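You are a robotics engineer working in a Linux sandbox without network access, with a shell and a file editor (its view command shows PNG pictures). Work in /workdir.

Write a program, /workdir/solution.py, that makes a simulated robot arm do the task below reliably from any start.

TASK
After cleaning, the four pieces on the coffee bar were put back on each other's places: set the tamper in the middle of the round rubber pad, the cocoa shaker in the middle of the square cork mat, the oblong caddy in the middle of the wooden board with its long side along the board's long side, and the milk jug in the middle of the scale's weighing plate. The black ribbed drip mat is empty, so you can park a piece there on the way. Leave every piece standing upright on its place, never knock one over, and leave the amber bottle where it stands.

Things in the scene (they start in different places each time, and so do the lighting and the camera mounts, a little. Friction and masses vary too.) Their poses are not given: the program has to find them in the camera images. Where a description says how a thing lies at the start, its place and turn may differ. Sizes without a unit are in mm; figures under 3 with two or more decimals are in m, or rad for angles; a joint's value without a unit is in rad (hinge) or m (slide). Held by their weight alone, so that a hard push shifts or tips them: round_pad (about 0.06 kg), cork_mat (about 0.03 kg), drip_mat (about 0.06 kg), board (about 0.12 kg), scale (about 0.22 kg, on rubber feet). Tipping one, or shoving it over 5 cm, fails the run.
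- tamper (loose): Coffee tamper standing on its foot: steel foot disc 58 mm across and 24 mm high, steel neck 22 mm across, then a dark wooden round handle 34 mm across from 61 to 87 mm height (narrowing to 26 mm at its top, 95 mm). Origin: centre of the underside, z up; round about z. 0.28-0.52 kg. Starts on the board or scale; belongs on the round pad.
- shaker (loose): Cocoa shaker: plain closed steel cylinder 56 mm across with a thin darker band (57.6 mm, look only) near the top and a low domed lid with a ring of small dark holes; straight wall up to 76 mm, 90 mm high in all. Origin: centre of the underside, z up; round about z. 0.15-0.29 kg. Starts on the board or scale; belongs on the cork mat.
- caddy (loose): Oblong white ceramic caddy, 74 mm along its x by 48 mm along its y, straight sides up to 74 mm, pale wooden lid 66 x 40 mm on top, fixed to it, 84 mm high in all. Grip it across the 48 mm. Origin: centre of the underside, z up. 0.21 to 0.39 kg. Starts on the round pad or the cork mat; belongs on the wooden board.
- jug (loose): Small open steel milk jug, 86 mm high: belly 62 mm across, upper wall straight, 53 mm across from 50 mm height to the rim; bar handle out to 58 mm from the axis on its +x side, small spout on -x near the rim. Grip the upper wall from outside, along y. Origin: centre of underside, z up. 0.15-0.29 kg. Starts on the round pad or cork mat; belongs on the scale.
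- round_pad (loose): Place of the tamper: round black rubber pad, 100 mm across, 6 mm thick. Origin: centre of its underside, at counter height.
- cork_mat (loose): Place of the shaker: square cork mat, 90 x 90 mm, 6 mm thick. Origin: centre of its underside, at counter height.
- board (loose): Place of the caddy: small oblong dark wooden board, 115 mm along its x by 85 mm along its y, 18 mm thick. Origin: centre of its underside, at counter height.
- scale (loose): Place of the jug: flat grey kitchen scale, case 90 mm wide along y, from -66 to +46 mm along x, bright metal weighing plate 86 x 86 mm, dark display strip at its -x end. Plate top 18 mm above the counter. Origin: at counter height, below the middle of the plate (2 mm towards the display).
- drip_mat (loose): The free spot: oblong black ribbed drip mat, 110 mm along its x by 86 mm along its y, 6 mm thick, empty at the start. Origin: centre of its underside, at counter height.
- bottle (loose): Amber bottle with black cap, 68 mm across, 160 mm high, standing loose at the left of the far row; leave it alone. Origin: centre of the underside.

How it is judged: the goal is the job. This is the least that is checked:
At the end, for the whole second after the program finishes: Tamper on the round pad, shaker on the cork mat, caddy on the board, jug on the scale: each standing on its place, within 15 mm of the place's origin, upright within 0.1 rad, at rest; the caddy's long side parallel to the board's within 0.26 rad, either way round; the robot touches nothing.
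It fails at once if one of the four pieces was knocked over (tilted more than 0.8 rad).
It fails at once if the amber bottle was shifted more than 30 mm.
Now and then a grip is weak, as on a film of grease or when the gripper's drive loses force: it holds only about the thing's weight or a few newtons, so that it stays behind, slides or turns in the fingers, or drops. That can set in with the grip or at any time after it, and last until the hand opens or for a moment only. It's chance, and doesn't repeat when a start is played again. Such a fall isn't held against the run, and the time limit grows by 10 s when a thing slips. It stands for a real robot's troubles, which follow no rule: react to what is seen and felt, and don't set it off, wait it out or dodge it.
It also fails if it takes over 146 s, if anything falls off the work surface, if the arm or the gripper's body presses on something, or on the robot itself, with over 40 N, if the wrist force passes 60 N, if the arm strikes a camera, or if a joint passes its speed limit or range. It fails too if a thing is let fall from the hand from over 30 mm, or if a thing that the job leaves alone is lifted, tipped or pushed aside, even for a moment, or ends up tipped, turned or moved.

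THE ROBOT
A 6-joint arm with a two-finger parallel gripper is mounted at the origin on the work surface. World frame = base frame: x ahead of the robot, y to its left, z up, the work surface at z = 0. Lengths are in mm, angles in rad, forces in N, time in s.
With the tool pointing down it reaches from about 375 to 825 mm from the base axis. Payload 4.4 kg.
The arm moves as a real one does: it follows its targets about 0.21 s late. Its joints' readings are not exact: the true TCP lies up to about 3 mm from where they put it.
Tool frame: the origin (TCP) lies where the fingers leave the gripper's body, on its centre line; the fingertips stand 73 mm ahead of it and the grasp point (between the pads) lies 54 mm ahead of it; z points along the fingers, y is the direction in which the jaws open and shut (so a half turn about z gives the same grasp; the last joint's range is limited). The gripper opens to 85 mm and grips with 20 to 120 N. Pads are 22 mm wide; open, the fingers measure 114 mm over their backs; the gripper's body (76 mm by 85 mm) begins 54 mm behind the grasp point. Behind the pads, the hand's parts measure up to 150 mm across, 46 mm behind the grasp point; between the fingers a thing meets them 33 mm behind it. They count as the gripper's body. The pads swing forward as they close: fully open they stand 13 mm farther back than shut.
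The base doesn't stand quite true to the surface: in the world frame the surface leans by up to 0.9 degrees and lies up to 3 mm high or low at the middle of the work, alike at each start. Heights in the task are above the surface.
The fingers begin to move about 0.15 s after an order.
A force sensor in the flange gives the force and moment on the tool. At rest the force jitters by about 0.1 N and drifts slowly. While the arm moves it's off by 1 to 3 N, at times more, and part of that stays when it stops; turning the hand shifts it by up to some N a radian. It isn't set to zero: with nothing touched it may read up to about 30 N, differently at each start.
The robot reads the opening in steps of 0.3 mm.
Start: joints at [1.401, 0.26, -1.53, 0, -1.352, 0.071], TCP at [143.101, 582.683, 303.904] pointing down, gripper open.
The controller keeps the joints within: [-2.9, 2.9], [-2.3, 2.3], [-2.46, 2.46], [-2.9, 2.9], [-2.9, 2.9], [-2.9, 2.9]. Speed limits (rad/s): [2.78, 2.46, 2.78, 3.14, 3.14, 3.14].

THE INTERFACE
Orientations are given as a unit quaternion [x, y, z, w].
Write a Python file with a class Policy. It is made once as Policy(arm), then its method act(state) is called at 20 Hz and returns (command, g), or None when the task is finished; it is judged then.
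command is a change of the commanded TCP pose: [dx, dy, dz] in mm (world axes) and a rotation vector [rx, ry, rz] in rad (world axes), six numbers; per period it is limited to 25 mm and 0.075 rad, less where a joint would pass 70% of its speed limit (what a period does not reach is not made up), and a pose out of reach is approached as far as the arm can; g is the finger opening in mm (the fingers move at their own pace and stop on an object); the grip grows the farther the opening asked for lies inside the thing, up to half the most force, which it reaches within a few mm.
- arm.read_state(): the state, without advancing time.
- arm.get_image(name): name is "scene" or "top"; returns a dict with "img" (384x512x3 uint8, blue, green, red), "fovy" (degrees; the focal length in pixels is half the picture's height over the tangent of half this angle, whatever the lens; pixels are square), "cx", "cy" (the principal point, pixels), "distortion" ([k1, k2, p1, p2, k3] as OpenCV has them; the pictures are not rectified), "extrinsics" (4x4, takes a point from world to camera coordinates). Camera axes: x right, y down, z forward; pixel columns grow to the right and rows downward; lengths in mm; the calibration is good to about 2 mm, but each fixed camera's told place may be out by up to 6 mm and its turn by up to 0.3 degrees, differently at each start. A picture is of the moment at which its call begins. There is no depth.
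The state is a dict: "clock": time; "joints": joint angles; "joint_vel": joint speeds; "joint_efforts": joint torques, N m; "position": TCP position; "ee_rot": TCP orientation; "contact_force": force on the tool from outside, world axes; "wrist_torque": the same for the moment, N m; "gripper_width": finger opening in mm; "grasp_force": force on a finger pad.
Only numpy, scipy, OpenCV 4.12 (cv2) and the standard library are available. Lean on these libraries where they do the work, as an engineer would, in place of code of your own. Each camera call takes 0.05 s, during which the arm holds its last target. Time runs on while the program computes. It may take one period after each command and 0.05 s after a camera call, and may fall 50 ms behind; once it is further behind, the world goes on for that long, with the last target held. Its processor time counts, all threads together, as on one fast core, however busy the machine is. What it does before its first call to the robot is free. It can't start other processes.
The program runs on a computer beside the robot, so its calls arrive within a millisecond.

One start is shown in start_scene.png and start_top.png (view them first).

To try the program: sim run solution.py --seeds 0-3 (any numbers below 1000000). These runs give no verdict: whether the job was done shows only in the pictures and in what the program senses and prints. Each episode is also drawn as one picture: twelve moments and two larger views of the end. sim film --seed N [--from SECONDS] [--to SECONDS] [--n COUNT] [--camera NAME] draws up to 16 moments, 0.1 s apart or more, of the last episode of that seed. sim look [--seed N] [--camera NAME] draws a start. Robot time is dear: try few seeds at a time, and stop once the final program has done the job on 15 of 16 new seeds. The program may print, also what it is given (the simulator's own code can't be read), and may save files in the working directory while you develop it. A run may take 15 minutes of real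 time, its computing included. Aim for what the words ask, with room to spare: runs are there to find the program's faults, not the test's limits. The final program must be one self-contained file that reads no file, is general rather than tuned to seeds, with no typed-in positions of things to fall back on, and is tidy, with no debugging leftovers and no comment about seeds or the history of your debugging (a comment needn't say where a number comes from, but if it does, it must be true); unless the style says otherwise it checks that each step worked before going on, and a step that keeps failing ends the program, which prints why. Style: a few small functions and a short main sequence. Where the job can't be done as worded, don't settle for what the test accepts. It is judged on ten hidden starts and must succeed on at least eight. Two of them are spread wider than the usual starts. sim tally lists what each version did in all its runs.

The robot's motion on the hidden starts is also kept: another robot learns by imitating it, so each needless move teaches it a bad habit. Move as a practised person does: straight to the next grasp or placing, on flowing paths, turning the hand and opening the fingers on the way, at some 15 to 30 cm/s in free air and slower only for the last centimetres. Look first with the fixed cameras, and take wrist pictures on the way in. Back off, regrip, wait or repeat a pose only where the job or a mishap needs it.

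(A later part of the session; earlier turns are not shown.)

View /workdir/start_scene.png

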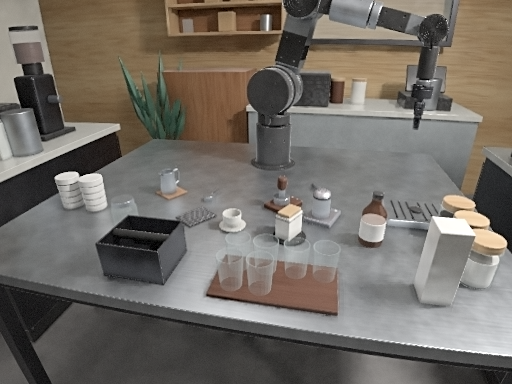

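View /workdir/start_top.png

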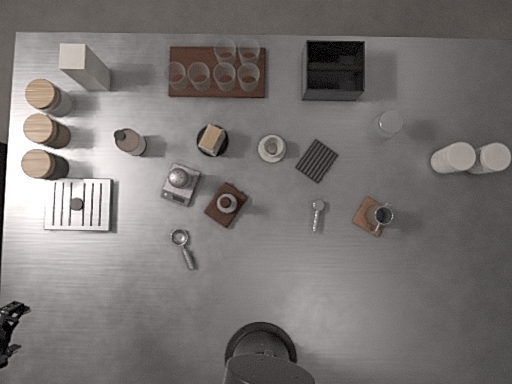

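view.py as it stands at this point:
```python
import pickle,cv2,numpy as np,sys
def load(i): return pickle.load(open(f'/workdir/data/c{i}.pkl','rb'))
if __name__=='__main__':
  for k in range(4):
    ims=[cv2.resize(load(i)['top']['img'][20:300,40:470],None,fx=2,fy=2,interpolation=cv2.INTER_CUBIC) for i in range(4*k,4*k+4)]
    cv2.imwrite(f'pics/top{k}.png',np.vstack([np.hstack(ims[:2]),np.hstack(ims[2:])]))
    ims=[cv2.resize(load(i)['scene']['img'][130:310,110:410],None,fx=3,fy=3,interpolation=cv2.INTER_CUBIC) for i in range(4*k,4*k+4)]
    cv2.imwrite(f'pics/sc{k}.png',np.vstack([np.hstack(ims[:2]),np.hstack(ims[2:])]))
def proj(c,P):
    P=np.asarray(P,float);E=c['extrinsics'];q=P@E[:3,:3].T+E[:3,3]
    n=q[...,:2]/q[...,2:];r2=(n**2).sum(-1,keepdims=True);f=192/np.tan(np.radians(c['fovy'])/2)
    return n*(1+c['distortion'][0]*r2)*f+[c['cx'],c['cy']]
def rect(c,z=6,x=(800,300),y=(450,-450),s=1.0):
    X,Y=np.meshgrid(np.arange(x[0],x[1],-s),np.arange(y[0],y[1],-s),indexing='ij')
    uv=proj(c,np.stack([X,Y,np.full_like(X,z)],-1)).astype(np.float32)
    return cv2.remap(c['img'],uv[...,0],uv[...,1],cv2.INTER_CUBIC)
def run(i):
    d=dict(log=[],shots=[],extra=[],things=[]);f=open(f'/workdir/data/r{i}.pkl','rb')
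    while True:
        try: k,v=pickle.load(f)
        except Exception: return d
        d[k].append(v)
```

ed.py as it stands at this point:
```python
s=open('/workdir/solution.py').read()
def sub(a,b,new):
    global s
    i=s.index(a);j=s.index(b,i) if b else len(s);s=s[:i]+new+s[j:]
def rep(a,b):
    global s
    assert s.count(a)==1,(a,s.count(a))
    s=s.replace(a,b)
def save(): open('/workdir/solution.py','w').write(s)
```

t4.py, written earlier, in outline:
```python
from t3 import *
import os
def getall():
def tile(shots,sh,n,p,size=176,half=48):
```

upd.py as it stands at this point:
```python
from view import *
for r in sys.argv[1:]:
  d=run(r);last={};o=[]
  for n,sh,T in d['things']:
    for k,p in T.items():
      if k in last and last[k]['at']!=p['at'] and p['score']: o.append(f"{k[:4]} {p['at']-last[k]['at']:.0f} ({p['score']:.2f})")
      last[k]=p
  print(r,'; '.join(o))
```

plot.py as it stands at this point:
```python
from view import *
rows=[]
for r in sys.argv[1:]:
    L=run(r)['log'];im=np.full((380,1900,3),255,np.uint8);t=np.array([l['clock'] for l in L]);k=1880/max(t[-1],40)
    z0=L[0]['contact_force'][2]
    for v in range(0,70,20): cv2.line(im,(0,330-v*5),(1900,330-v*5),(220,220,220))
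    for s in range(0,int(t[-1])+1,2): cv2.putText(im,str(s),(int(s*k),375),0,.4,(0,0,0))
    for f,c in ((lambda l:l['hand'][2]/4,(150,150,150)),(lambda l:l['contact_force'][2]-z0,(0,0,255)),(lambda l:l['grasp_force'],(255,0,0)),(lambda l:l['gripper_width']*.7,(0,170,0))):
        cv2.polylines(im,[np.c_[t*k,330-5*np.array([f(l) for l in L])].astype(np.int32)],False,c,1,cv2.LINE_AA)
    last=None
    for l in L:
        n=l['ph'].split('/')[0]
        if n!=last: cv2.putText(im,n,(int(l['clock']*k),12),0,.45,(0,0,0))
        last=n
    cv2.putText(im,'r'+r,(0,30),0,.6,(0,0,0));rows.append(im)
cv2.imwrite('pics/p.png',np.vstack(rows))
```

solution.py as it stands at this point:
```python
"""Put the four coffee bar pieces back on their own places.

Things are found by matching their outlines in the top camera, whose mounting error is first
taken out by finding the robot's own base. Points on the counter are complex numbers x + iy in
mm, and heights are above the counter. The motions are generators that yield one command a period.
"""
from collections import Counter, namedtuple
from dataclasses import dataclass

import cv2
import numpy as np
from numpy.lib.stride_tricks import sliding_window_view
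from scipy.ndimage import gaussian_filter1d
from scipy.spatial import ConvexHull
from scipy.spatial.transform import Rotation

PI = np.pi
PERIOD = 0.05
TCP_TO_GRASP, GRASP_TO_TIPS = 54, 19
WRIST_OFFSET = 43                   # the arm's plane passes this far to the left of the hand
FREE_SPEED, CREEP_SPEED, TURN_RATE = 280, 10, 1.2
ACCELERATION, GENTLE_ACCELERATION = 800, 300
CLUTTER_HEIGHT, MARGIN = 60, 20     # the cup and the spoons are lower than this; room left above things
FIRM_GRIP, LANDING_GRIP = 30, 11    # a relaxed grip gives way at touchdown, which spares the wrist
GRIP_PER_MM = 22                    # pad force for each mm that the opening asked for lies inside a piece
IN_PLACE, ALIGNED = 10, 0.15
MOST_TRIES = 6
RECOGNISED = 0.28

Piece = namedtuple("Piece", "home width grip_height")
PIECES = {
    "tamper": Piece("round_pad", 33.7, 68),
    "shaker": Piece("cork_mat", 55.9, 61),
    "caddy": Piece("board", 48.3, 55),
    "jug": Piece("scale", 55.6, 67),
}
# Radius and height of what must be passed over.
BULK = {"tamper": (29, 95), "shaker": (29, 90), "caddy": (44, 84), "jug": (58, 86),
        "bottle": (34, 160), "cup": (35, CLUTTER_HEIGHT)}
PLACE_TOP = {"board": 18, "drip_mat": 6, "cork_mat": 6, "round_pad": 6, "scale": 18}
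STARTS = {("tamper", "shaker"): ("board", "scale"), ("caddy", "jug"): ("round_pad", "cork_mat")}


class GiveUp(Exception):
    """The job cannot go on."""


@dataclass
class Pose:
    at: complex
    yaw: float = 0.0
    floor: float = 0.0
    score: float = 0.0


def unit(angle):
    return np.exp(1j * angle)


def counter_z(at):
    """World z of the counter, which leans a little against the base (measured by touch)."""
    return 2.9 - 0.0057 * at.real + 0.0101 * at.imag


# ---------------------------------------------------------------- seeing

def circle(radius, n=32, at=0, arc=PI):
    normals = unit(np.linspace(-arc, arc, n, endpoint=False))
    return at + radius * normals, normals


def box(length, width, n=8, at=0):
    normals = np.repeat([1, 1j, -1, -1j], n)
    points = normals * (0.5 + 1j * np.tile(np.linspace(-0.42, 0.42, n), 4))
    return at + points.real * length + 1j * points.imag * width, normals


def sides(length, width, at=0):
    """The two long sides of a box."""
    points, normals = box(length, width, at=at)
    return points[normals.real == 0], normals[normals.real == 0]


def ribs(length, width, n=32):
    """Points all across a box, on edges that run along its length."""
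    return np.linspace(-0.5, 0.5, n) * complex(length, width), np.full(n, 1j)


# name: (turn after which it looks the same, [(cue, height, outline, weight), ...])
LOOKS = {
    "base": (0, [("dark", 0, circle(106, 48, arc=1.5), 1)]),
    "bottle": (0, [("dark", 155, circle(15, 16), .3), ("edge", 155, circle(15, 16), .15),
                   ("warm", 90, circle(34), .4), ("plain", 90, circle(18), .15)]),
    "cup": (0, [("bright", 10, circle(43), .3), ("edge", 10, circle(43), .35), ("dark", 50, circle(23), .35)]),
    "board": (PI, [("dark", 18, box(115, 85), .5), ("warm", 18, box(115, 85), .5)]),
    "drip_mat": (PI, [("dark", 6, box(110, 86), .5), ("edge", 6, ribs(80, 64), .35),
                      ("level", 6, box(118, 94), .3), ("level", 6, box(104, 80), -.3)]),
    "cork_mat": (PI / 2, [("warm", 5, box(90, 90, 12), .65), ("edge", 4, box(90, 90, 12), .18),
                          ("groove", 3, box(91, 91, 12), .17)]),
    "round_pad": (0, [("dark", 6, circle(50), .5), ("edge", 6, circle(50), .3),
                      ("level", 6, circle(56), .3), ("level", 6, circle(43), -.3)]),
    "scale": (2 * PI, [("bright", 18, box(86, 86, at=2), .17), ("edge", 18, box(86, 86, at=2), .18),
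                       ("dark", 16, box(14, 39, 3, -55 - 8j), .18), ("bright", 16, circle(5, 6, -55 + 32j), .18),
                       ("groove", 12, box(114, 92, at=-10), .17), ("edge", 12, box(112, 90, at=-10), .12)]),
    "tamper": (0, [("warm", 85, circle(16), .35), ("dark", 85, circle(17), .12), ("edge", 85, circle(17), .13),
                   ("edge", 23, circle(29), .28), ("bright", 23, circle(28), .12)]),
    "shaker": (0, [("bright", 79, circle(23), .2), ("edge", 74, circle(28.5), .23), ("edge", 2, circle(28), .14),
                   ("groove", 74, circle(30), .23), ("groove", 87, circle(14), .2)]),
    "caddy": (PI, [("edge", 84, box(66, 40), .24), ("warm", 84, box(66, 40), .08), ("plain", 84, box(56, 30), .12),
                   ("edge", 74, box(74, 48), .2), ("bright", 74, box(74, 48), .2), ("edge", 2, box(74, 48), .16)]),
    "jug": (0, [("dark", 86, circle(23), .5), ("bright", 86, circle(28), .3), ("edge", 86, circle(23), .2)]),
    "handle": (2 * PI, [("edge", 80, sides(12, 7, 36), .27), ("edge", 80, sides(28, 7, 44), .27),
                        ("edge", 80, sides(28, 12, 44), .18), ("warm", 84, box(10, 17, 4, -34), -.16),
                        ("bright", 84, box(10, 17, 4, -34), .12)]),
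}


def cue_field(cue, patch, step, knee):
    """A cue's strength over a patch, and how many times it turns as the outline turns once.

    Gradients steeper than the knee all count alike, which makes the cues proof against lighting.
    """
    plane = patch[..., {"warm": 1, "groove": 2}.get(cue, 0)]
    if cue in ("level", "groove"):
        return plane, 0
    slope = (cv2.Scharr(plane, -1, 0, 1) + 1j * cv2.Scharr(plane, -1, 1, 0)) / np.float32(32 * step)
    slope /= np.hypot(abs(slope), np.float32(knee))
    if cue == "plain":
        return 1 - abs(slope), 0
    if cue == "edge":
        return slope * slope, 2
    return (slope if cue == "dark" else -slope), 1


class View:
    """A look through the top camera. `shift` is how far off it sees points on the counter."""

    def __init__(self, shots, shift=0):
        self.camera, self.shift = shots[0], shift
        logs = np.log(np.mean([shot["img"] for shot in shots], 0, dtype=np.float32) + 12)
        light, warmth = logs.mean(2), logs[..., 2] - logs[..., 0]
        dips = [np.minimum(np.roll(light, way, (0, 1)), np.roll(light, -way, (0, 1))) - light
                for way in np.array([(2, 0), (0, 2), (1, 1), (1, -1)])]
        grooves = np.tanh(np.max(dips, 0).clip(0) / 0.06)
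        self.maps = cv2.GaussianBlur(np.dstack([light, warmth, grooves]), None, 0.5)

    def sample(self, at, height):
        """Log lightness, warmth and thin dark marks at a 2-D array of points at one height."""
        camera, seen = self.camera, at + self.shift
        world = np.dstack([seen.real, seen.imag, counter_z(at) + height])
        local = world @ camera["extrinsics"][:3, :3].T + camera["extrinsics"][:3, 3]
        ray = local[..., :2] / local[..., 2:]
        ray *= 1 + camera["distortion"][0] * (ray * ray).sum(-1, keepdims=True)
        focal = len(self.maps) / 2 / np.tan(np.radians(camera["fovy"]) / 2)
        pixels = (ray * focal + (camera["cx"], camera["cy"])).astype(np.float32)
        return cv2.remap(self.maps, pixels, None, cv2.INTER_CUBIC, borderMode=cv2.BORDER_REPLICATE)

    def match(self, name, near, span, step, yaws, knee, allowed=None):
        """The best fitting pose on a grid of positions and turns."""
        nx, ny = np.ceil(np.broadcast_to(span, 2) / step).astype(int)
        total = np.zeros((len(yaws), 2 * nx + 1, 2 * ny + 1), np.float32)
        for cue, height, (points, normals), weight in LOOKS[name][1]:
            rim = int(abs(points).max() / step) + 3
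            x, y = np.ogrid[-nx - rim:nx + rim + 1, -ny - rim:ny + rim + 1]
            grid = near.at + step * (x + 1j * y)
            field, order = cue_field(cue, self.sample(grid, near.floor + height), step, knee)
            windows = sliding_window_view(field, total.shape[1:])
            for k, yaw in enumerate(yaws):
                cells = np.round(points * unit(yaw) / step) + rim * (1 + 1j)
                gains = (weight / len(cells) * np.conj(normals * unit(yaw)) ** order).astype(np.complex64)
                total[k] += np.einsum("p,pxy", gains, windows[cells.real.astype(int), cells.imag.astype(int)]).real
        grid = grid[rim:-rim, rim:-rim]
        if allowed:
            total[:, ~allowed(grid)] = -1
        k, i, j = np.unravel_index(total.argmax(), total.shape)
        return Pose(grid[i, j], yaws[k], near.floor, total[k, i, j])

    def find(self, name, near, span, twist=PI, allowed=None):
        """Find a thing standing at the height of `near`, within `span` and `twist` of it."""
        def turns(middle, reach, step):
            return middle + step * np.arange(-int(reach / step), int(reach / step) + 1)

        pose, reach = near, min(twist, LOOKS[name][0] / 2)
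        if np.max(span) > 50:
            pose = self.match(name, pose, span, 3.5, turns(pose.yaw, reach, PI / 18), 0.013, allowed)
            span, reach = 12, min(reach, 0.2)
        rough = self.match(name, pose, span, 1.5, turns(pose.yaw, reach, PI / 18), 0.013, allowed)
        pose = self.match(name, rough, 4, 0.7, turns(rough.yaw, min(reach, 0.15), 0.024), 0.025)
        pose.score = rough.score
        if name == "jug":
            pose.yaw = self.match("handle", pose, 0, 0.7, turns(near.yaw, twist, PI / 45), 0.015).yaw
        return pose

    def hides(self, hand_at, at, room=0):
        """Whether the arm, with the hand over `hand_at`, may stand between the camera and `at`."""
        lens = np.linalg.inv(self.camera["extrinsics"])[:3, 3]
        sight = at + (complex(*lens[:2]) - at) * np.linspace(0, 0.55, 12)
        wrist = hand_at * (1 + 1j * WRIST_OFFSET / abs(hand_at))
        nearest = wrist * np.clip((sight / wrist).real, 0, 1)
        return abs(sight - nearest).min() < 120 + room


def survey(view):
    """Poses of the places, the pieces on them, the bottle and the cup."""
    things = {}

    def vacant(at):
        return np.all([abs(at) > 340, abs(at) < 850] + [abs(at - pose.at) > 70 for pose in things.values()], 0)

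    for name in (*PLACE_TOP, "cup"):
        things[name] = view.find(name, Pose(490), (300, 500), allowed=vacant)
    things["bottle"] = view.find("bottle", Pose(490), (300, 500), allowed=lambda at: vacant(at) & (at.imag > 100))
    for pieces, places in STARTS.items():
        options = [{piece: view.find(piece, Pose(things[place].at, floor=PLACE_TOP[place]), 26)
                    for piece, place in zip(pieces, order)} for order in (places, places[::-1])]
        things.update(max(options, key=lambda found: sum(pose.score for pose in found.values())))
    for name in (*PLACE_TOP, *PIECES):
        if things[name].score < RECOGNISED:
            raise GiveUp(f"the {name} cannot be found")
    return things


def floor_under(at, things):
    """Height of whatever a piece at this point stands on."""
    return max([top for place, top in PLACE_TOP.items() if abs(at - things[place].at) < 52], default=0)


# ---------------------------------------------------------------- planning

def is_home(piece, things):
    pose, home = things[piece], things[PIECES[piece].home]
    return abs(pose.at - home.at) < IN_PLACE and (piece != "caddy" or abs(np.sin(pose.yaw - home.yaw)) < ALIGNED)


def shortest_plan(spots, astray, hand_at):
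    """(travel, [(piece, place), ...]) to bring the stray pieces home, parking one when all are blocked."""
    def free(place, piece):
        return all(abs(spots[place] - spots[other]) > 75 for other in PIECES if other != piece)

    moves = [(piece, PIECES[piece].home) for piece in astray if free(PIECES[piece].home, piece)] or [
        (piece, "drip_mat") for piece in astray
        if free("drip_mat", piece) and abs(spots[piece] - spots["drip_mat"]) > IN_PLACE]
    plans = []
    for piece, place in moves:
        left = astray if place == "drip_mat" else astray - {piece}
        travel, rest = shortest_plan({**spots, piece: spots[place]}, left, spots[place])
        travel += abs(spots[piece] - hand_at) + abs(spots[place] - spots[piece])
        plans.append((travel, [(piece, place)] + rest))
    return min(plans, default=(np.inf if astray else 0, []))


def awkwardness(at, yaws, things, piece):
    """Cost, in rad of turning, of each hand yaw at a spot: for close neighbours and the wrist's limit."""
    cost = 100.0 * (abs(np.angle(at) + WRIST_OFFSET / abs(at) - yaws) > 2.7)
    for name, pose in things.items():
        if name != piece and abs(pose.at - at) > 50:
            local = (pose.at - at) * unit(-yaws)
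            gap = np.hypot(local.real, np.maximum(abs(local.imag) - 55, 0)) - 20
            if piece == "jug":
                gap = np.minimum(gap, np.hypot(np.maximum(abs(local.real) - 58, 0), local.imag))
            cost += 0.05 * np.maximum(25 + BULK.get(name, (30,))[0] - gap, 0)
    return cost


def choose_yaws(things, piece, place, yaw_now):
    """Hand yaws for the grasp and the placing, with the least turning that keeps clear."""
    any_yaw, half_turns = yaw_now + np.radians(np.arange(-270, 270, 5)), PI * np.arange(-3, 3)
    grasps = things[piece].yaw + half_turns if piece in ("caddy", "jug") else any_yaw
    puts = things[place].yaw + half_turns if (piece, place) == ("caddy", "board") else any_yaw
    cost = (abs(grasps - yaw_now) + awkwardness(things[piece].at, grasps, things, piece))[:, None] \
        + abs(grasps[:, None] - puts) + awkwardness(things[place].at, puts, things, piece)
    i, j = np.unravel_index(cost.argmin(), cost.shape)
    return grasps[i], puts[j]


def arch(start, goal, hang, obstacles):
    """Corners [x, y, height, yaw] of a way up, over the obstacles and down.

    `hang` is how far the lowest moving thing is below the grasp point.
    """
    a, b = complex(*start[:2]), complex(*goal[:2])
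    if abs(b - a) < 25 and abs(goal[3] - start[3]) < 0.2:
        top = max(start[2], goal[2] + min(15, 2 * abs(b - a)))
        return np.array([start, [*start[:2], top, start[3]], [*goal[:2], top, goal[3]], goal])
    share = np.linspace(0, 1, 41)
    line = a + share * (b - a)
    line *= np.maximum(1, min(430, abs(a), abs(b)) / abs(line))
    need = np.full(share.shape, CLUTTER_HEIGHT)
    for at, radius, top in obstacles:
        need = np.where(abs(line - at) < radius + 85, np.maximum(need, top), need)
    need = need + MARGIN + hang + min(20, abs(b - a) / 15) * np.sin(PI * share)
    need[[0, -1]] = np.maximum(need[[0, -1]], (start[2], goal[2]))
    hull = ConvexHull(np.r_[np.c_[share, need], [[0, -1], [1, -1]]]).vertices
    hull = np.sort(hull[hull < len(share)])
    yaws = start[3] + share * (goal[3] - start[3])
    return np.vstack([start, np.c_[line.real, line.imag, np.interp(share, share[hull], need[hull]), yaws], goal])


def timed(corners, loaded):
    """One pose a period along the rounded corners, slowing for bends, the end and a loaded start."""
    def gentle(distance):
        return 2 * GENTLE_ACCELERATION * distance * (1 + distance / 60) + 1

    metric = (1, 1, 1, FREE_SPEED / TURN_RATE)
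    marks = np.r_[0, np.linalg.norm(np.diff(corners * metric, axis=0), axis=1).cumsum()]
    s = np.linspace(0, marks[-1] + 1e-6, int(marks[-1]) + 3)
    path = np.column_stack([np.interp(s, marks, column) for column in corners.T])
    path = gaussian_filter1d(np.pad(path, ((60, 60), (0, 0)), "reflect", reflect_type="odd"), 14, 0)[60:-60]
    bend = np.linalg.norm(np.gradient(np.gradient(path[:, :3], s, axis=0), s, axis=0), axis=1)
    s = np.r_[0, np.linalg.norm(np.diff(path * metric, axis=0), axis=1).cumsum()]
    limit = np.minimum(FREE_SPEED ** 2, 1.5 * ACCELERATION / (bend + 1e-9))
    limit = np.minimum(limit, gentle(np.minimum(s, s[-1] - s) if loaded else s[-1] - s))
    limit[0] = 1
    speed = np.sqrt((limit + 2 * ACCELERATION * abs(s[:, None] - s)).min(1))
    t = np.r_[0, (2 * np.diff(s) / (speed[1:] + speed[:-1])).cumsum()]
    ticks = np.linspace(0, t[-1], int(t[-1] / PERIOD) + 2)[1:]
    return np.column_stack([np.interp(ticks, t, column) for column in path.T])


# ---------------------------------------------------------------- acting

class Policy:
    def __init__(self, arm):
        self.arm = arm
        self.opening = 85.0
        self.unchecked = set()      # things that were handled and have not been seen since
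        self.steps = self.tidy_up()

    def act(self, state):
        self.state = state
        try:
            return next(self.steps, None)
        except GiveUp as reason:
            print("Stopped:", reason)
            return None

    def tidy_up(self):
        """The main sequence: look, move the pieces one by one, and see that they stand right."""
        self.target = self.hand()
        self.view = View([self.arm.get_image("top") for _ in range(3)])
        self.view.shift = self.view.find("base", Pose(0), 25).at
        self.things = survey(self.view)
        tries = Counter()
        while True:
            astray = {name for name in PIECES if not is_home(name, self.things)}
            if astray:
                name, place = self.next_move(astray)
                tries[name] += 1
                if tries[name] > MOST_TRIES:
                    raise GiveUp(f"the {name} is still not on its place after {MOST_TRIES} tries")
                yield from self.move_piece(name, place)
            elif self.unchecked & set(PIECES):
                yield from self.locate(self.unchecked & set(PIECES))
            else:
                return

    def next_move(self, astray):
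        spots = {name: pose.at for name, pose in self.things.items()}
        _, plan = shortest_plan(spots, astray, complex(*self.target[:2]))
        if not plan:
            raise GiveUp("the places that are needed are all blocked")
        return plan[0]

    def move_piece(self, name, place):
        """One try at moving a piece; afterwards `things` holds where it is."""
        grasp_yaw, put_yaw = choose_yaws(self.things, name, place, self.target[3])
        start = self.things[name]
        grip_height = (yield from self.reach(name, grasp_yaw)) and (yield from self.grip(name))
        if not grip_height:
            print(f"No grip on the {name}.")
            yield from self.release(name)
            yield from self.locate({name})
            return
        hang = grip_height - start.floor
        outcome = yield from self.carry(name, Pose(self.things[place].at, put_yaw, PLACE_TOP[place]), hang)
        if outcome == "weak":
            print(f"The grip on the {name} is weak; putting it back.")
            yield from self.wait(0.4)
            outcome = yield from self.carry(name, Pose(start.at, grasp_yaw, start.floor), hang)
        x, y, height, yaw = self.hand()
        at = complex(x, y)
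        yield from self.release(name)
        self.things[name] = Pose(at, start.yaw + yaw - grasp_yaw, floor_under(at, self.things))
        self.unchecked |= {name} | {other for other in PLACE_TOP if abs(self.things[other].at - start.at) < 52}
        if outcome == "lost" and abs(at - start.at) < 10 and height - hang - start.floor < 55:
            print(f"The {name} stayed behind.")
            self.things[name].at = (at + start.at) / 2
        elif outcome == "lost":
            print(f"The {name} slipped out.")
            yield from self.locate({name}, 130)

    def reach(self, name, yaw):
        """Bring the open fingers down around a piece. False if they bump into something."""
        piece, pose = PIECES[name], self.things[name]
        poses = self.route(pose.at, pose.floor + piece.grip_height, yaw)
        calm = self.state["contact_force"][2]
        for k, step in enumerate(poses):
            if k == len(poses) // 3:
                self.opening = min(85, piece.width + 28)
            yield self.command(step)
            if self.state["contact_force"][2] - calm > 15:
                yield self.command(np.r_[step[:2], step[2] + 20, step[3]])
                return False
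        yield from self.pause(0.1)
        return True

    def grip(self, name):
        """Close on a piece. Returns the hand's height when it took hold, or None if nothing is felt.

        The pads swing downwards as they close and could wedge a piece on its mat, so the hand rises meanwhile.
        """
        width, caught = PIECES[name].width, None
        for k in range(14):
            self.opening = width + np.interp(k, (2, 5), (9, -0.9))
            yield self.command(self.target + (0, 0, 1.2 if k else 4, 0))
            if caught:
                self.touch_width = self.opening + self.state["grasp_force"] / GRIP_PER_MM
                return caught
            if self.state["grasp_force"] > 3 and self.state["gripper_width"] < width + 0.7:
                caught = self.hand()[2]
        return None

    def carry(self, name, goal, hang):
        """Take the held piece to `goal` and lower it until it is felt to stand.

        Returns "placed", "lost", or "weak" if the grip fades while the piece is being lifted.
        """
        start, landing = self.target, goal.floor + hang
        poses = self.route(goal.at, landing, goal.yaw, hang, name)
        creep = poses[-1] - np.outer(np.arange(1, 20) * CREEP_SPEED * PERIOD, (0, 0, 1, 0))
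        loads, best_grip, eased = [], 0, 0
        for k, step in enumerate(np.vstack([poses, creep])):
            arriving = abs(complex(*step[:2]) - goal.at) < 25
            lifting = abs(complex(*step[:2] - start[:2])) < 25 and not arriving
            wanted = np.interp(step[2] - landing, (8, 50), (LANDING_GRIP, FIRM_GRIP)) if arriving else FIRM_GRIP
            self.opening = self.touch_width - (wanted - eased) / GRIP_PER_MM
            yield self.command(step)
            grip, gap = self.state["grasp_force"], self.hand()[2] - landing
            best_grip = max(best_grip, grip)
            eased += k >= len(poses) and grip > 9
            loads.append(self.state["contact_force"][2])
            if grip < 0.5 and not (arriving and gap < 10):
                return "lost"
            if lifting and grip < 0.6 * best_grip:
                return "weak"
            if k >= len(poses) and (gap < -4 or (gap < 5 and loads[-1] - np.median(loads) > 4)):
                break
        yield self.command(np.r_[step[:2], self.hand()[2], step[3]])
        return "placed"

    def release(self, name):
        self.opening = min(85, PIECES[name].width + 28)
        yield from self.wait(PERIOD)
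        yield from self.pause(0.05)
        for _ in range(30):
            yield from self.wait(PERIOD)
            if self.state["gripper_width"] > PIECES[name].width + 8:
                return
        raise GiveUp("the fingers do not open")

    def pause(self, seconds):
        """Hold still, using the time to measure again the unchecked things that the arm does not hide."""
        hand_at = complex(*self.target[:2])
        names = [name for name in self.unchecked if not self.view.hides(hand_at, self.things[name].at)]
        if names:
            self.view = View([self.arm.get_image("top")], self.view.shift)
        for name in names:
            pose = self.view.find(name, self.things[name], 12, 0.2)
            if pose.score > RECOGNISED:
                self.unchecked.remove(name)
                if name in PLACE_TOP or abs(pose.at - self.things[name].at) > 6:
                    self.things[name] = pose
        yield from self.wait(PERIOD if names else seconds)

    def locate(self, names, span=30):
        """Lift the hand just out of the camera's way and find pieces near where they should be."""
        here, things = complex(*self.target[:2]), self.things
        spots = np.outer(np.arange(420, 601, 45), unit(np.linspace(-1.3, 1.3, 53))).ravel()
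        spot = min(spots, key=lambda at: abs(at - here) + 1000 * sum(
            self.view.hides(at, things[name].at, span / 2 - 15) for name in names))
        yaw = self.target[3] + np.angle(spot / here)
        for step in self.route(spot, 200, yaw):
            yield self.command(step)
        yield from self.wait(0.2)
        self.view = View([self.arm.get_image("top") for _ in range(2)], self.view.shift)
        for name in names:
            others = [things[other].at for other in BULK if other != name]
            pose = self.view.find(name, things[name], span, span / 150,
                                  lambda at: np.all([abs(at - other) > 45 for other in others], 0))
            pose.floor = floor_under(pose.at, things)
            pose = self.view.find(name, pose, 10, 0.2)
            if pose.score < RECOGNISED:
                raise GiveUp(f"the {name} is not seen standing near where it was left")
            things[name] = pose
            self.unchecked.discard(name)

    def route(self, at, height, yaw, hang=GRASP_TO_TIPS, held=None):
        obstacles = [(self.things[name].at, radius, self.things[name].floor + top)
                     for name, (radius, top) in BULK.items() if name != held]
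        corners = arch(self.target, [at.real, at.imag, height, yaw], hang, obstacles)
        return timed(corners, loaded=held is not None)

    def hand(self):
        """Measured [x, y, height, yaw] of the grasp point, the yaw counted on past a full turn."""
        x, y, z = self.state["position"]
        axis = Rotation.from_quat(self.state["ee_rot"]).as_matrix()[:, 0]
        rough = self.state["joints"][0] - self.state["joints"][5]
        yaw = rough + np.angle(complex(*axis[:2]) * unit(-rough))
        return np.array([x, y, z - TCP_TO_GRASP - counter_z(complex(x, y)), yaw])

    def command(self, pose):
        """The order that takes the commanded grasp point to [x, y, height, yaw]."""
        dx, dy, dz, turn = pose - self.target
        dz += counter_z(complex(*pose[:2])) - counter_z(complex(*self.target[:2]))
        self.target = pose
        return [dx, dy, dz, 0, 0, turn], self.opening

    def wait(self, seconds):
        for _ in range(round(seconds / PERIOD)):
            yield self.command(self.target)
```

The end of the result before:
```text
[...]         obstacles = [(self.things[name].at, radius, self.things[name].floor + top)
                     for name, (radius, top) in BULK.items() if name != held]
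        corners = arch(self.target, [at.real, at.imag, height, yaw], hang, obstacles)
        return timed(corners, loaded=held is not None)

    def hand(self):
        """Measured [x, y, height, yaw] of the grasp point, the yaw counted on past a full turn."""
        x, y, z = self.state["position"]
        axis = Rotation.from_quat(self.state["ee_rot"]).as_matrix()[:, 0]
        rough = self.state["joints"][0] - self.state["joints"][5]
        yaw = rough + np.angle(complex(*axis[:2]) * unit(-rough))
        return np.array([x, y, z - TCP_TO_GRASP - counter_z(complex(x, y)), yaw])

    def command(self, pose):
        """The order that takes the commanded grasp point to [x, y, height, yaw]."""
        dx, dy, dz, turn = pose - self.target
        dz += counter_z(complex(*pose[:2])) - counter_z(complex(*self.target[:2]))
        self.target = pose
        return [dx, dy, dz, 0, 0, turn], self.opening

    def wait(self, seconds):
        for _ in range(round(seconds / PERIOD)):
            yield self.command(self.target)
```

```bash
cd /workdir; python3 -c "
from view import *
L=[l for r in range(1,17) for l in run(r)['log'][::5]]
q=np.array([l['joints'] for l in L]);p=np.array([l['position'] for l in L])
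r=p[:,0]*np.cos(q[:,0])+p[:,1]*np.sin(q[:,0]);a=q[:,1];b=q[:,1]-q[:,2]
w=p[:,2]+1j*r
X=np.c_[np.ones(len(a)),np.exp(1j*a),np.exp(1j*b)];c=np.linalg.lstsq(X,w,rcond=None)[0];print(c,abs(X@c-w).max())
print('q range',q.min(0).round(2),q.max(0).round(2),'r',r.min(),r.max(),'z',p[:,2].max())
R=abs(c[1])+abs(c[2]);m=abs(c[1]+c[2]*np.exp(2.46j))
for z in (110,150,200,250,300,340): print(z,np.sqrt(R**2-(z-c[0].real)**2)+c[0].imag,np.sqrt(max(0,m**2-(z-c[0].real)**2)))
A=pickle.load(open('A.pkl','rb')) if 0 else None
from solution import *
A=pickle.load(open('A.pkl','rb'));rr=[abs(T[n].at) for _,_,_,T in A for n in PLACE_TOP];print(min(rr),max(rr),np.ptp([T[n].at.imag for _,_,_,T in A for n in PLACE_TOP]),min(T[n].at.real for _,_,_,T in A for n in PLACE_TOP))
print(sorted(round(min(abs(T[n].at-T[m].at) for n in PLACE_TOP for m in list(PLACE_TOP)+['bottle'] if n!=m)) for _,_,_,T in A))
print([f\"{T['bottle'].at:.0f}\" for _,_,_,T in A[:48]])
"
```

```text
[ 64.73984535+0.83819267j 373.54476171+0.75056706j
 518.52518507+8.95950313j] 6.918038812802239
q range [-0.79 -0.18 -2.18 -0.   -1.41 -2.48] [ 1.4   0.71 -1.24  0.   -0.92  1.3 ] r 413.97833711526437 718.8352444024353 z 315.1959143044592
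110 891.8374915059189 319.16728036071123
150 888.9029077408651 310.8809104474661
200 882.6731674179107 292.61053469652484
250 873.5391192327055 263.80847133882355
300 861.4082896163012 220.38351591003266
340 849.4606525342081 167.77390057056016
419.74594697268964 716.9459463585802 749.4 340.3
[119, 119, 121, 121, 123, 128, 128, 130, 130, 130, 131, 131, 131, 133, 133, 134, 134, 136, 139, 139, 139, 140, 140, 140, 142, 142, 142, 144, 146, 146, 146, 148, 148, 153, 154, 156, 158, 159, 161, 162, 162, 163, 165, 166, 168, 172, 174, 175, 176, 177, 178, 179, 182, 183, 183, 185, 193, 194, 206]
['623+400j', '690+414j', '662+379j', '712+354j', '697+380j', '636+388j', '692+334j', '624+344j', '652+350j', '629+382j', '657+397j', '632+395j', '668+382j', '699+384j', '636+344j', '627+411j', '624+351j', '661+400j', '634+394j', '669+395j', '625+342j', '626+357j', '661+412j', '650+398j', '644+396j', '646+357j', '650+423j', '690+383j', '712+358j', '637+357j', '666+372j', '659+346j', '682+381j', '704+380j', '675+379j', '632+398j', '675+358j', '688+424j', '692+396j', '662+360j', '702+353j', '688+360j', '637+401j', '695+415j', '652+354j', '666+330j', '688+370j', '702+426j']
```

```bash
cd /workdir; python3 - <<'E'
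from ed import *
sub('IN_PLACE, ALIGNED','Piece = ','''IN_PLACE, ALIGNED = 10, 0.15        # a piece seen farther off than this is set down again
MOST_TRIES = 6

''')
rep('''def cue_field''','''# The least score at which a thing counts as seen.
LEAST_SCORE = {"tamper": .45, "shaker": .34, "caddy": .27, "jug": .45, **dict.fromkeys(PLACE_TOP, .4)}


def cue_field''')
rep("""}


# The least""","""}
# The least""")
rep('''    for name in (*PLACE_TOP, *PIECES):
        if things[name].score < RECOGNISED:''','''    for name, least in LEAST_SCORE.items():
        if things[name].score < least:''')
rep("pose.score > RECOGNISED","pose.score >= LEAST_SCORE[name]")
rep("pose.score < RECOGNISED","pose.score < LEAST_SCORE[name]")
rep("grip < 0.5 and","grip < 0.1 and")
rep("            eased += k >= len(poses) and grip > 9\n","            if k >= len(poses) and grip > 9:\n                eased += 1\n")
save()
E
cat > ver.py <<'E'
from t4 import *
rows=[]
for r in sys.argv[1:]:
    d=run(r);sh=d['things'][0][1];TF=d['things'][-1][2];o=[];row=[]
    for p,pc in PIECES.items():
        q=Pose(**TF[p]);got=None
        for n,k,c in d['shots'][::-1]:
            T=[t for t in d['things'] if t[0]<=n+1][-1][2];v=View([c],sh)
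            if abs(T[p]['at']-q.at)>12: break
            if not v.hides(complex(*d['log'][max(0,n-1)]['target'][:2]),q.at): got=c;break
        if got is None: o.append(f'{p} UNSEEN');row.append(np.zeros((220,220,3),np.uint8));continue
        f=v.find(p,q,15,.3);h=v.find(pc.home,Pose(**TF[pc.home]),6,.1)
        o.append(f'{p} {abs(f.at-h.at):.1f}'+(f' yaw {abs(np.sin(f.yaw-h.yaw)):.2f}' if p=='caddy' else ''));row.append(tile([got],sh,p,f,220,85))
    print(r,' | '.join(o));rows.append(np.hstack(row))
rows+=[rows[0]*0]*(len(rows)%2)
cv2.imwrite('pics/v.png',np.vstack([np.hstack(rows[i:i+2]) for i in range(0,len(rows),2)]))
E
(cat solution.py; echo EXTRA=0; cat tail.py) > dev.py; sim run dev.py --seeds 200-207 | grep -v -E "drawn|printed"; python3 ver.py $(seq 17 24)
```

View /workdir/pics/v.png

```text
seed 200: ran (34.96 s, 1.66 s of it while the program computed)
  peaks (forces smoothed over 0.04 s; joint_speed as a share of its limit): {'wrist_N': 19.23, 'joint_speed': 0.27}
    log 20
seed 201: ran (35.59 s, 1.69 s of it while the program computed)
  peaks (forces smoothed over 0.04 s; joint_speed as a share of its limit): {'wrist_N': 24.53, 'joint_speed': 0.36}
    log 19
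seed 202: ran (39.34 s, 1.69 s of it while the program computed)
  peaks (forces smoothed over 0.04 s; joint_speed as a share of its limit): {'wrist_N': 25.71, 'joint_speed': 0.41}
    log 17
seed 203: ran (44.19 s, 1.74 s of it while the program computed)
  peaks (forces smoothed over 0.04 s; joint_speed as a share of its limit): {'wrist_N': 26.29, 'joint_speed': 0.38}
    log 18
seed 204: ran (35.4 s, 1.85 s of it while the program computed)
  peaks (forces smoothed over 0.04 s; joint_speed as a share of its limit): {'wrist_N': 31.77, 'joint_speed': 0.4}
    log 21
seed 205: ran (37.37 s, 1.82 s of it while the program computed)
  peaks (forces smoothed over 0.04 s; joint_speed as a share of its limit): {'wrist_N': 27.39, 'joint_speed': 0.39}
    log 22
    The grip on the caddy is weak; putting it back.
    The caddy stayed behind.
seed 206: ran (42.22 s, 1.52 s of it while the program computed)
  peaks (forces smoothed over 0.04 s; joint_speed as a share of its limit): {'wrist_N': 33.89, 'joint_speed': 0.4}
    log 23
seed 207: ran (36.01 s, 1.91 s of it while the program computed)
  peaks (forces smoothed over 0.04 s; joint_speed as a share of its limit): {'wrist_N': 26.07, 'joint_speed': 0.38}
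    log 24
8 run
17 tamper 4.9 | shaker UNSEEN | caddy 2.1 yaw 0.00 | jug 2.9
18 tamper 4.9 | shaker 3.2 | caddy 0.2 yaw 0.02 | jug 3.5
19 tamper 0.5 | shaker 3.6 | caddy 3.0 yaw 0.00 | jug 2.9
20 tamper 5.2 | shaker 4.4 | caddy 1.6 yaw 0.02 | jug 3.8
21 tamper 2.8 | shaker 3.1 | caddy 2.3 yaw 0.00 | jug 2.3
22 tamper 2.6 | shaker 3.6 | caddy 1.4 yaw 0.02 | jug 3.7
23 tamper 1.4 | shaker 1.6 | caddy 8.5 yaw 0.05 | jug 2.1
24 tamper 3.1 | shaker 0.5 | caddy 4.6 yaw 0.05 | jug 2.3
```

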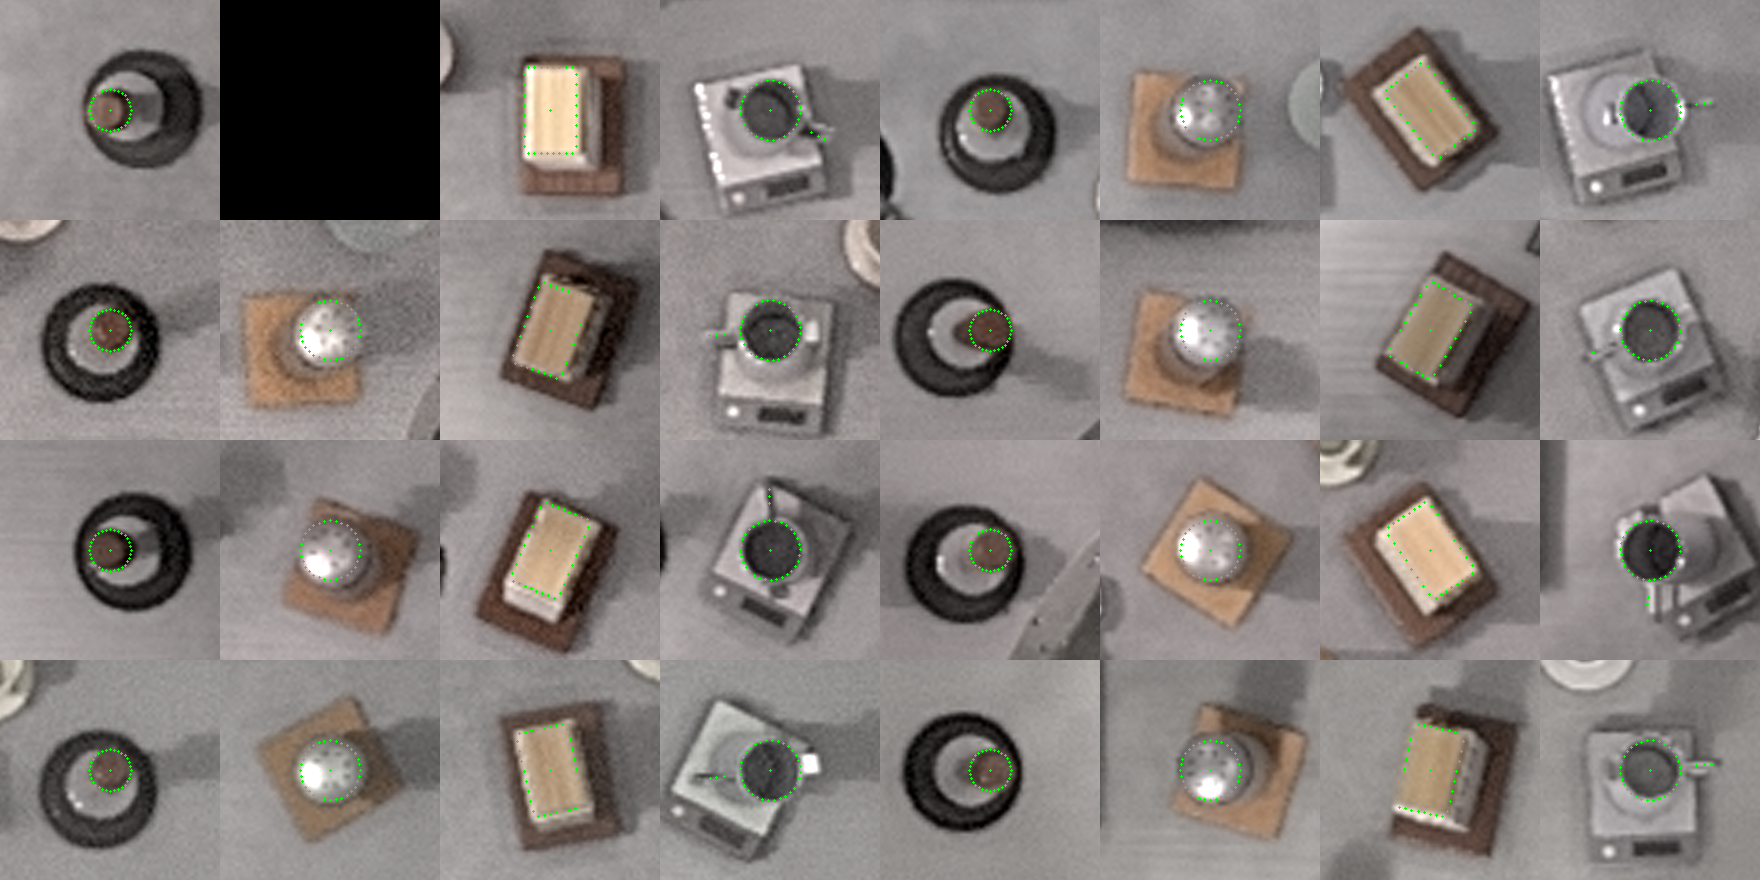

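```bash
cd /workdir; python3 upd.py 17 22 23; python3 plot.py 17 22 23 21; ls pics/film*202* pics/film*206*; python3 -c "
from t4 import *
d=run(17);print(d['things'][-1][2]['shaker'],d['log'][-1]['target']);im=d['shots'][-1][2]['img']
d=run(23);T=d['things'][0][2];sh=d['things'][0][1];S=[c for n,k,c in d['shots'][:3]]
print([(n,round(abs(t[2]['caddy']['at'])),t[2]['caddy']['at'],t[2]['board']['at']) for n,t in enumerate(d['things']) if n%6==0])
cv2.imwrite('pics/a.png',np.hstack([im,tile(S,sh,'caddy',Pose(**T['caddy']),384,70),tile(S,sh,'board',Pose(**T['board']),384,80),d['shots'][-1][2]['img']]))"
```

View /workdir/pics/a.png

View /workdir/pics/p.png

```text
17 boar -1+5j (0.79); roun -1-1j (1.04); drip -1+0j (0.67); cork -0-1j (0.72); shak -1+0j (0.53)
22 scal 0-1j (0.77); boar 0-0j (0.86); cork 0-3j (0.68); roun 0-2j (1.12); tamp 0-1j (0.69)
23 boar -1-1j (0.87); cork 1-1j (0.70); drip -2+0j (0.93); roun 0-3j (1.02); jug 1-1j (0.76)
pics/film_75_202.png
pics/film_75_206.png
{'at': np.complex128(385.9013787871302-230.24325778937944j), 'yaw': np.float64(0.00018265960569419093), 'floor': 6, 'score': np.float32(0.5285886)} [ 289.04863525 -364.24701298  200.            0.9230103 ]
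[(0, 423, np.complex128(422.2+26.6j), np.complex128(585.2+88.2j)), (6, 423, np.complex128(422.2+26.6j), np.complex128(585.2+88.2j)), (12, 644, (570.4864373524169+298.13235944359565j), np.complex128(585.2+88.2j)), (18, 644, (570.4864373524169+298.13235944359565j), np.complex128(584.4000000000001+87.4j)), (24, 590, (582.9333839050587+88.34417372685714j), np.complex128(584.4000000000001+87.4j)), (30, 590, (582.9333839050587+88.34417372685714j), np.complex128(584.4000000000001+87.4j)), (36, 590, (582.9333839050587+88.34417372685714j), np.complex128(584.4000000000001+87.4j)), (42, 590, (582.9333839050587+88.34417372685714j), np.complex128(584.4000000000001+87.4j))]
```

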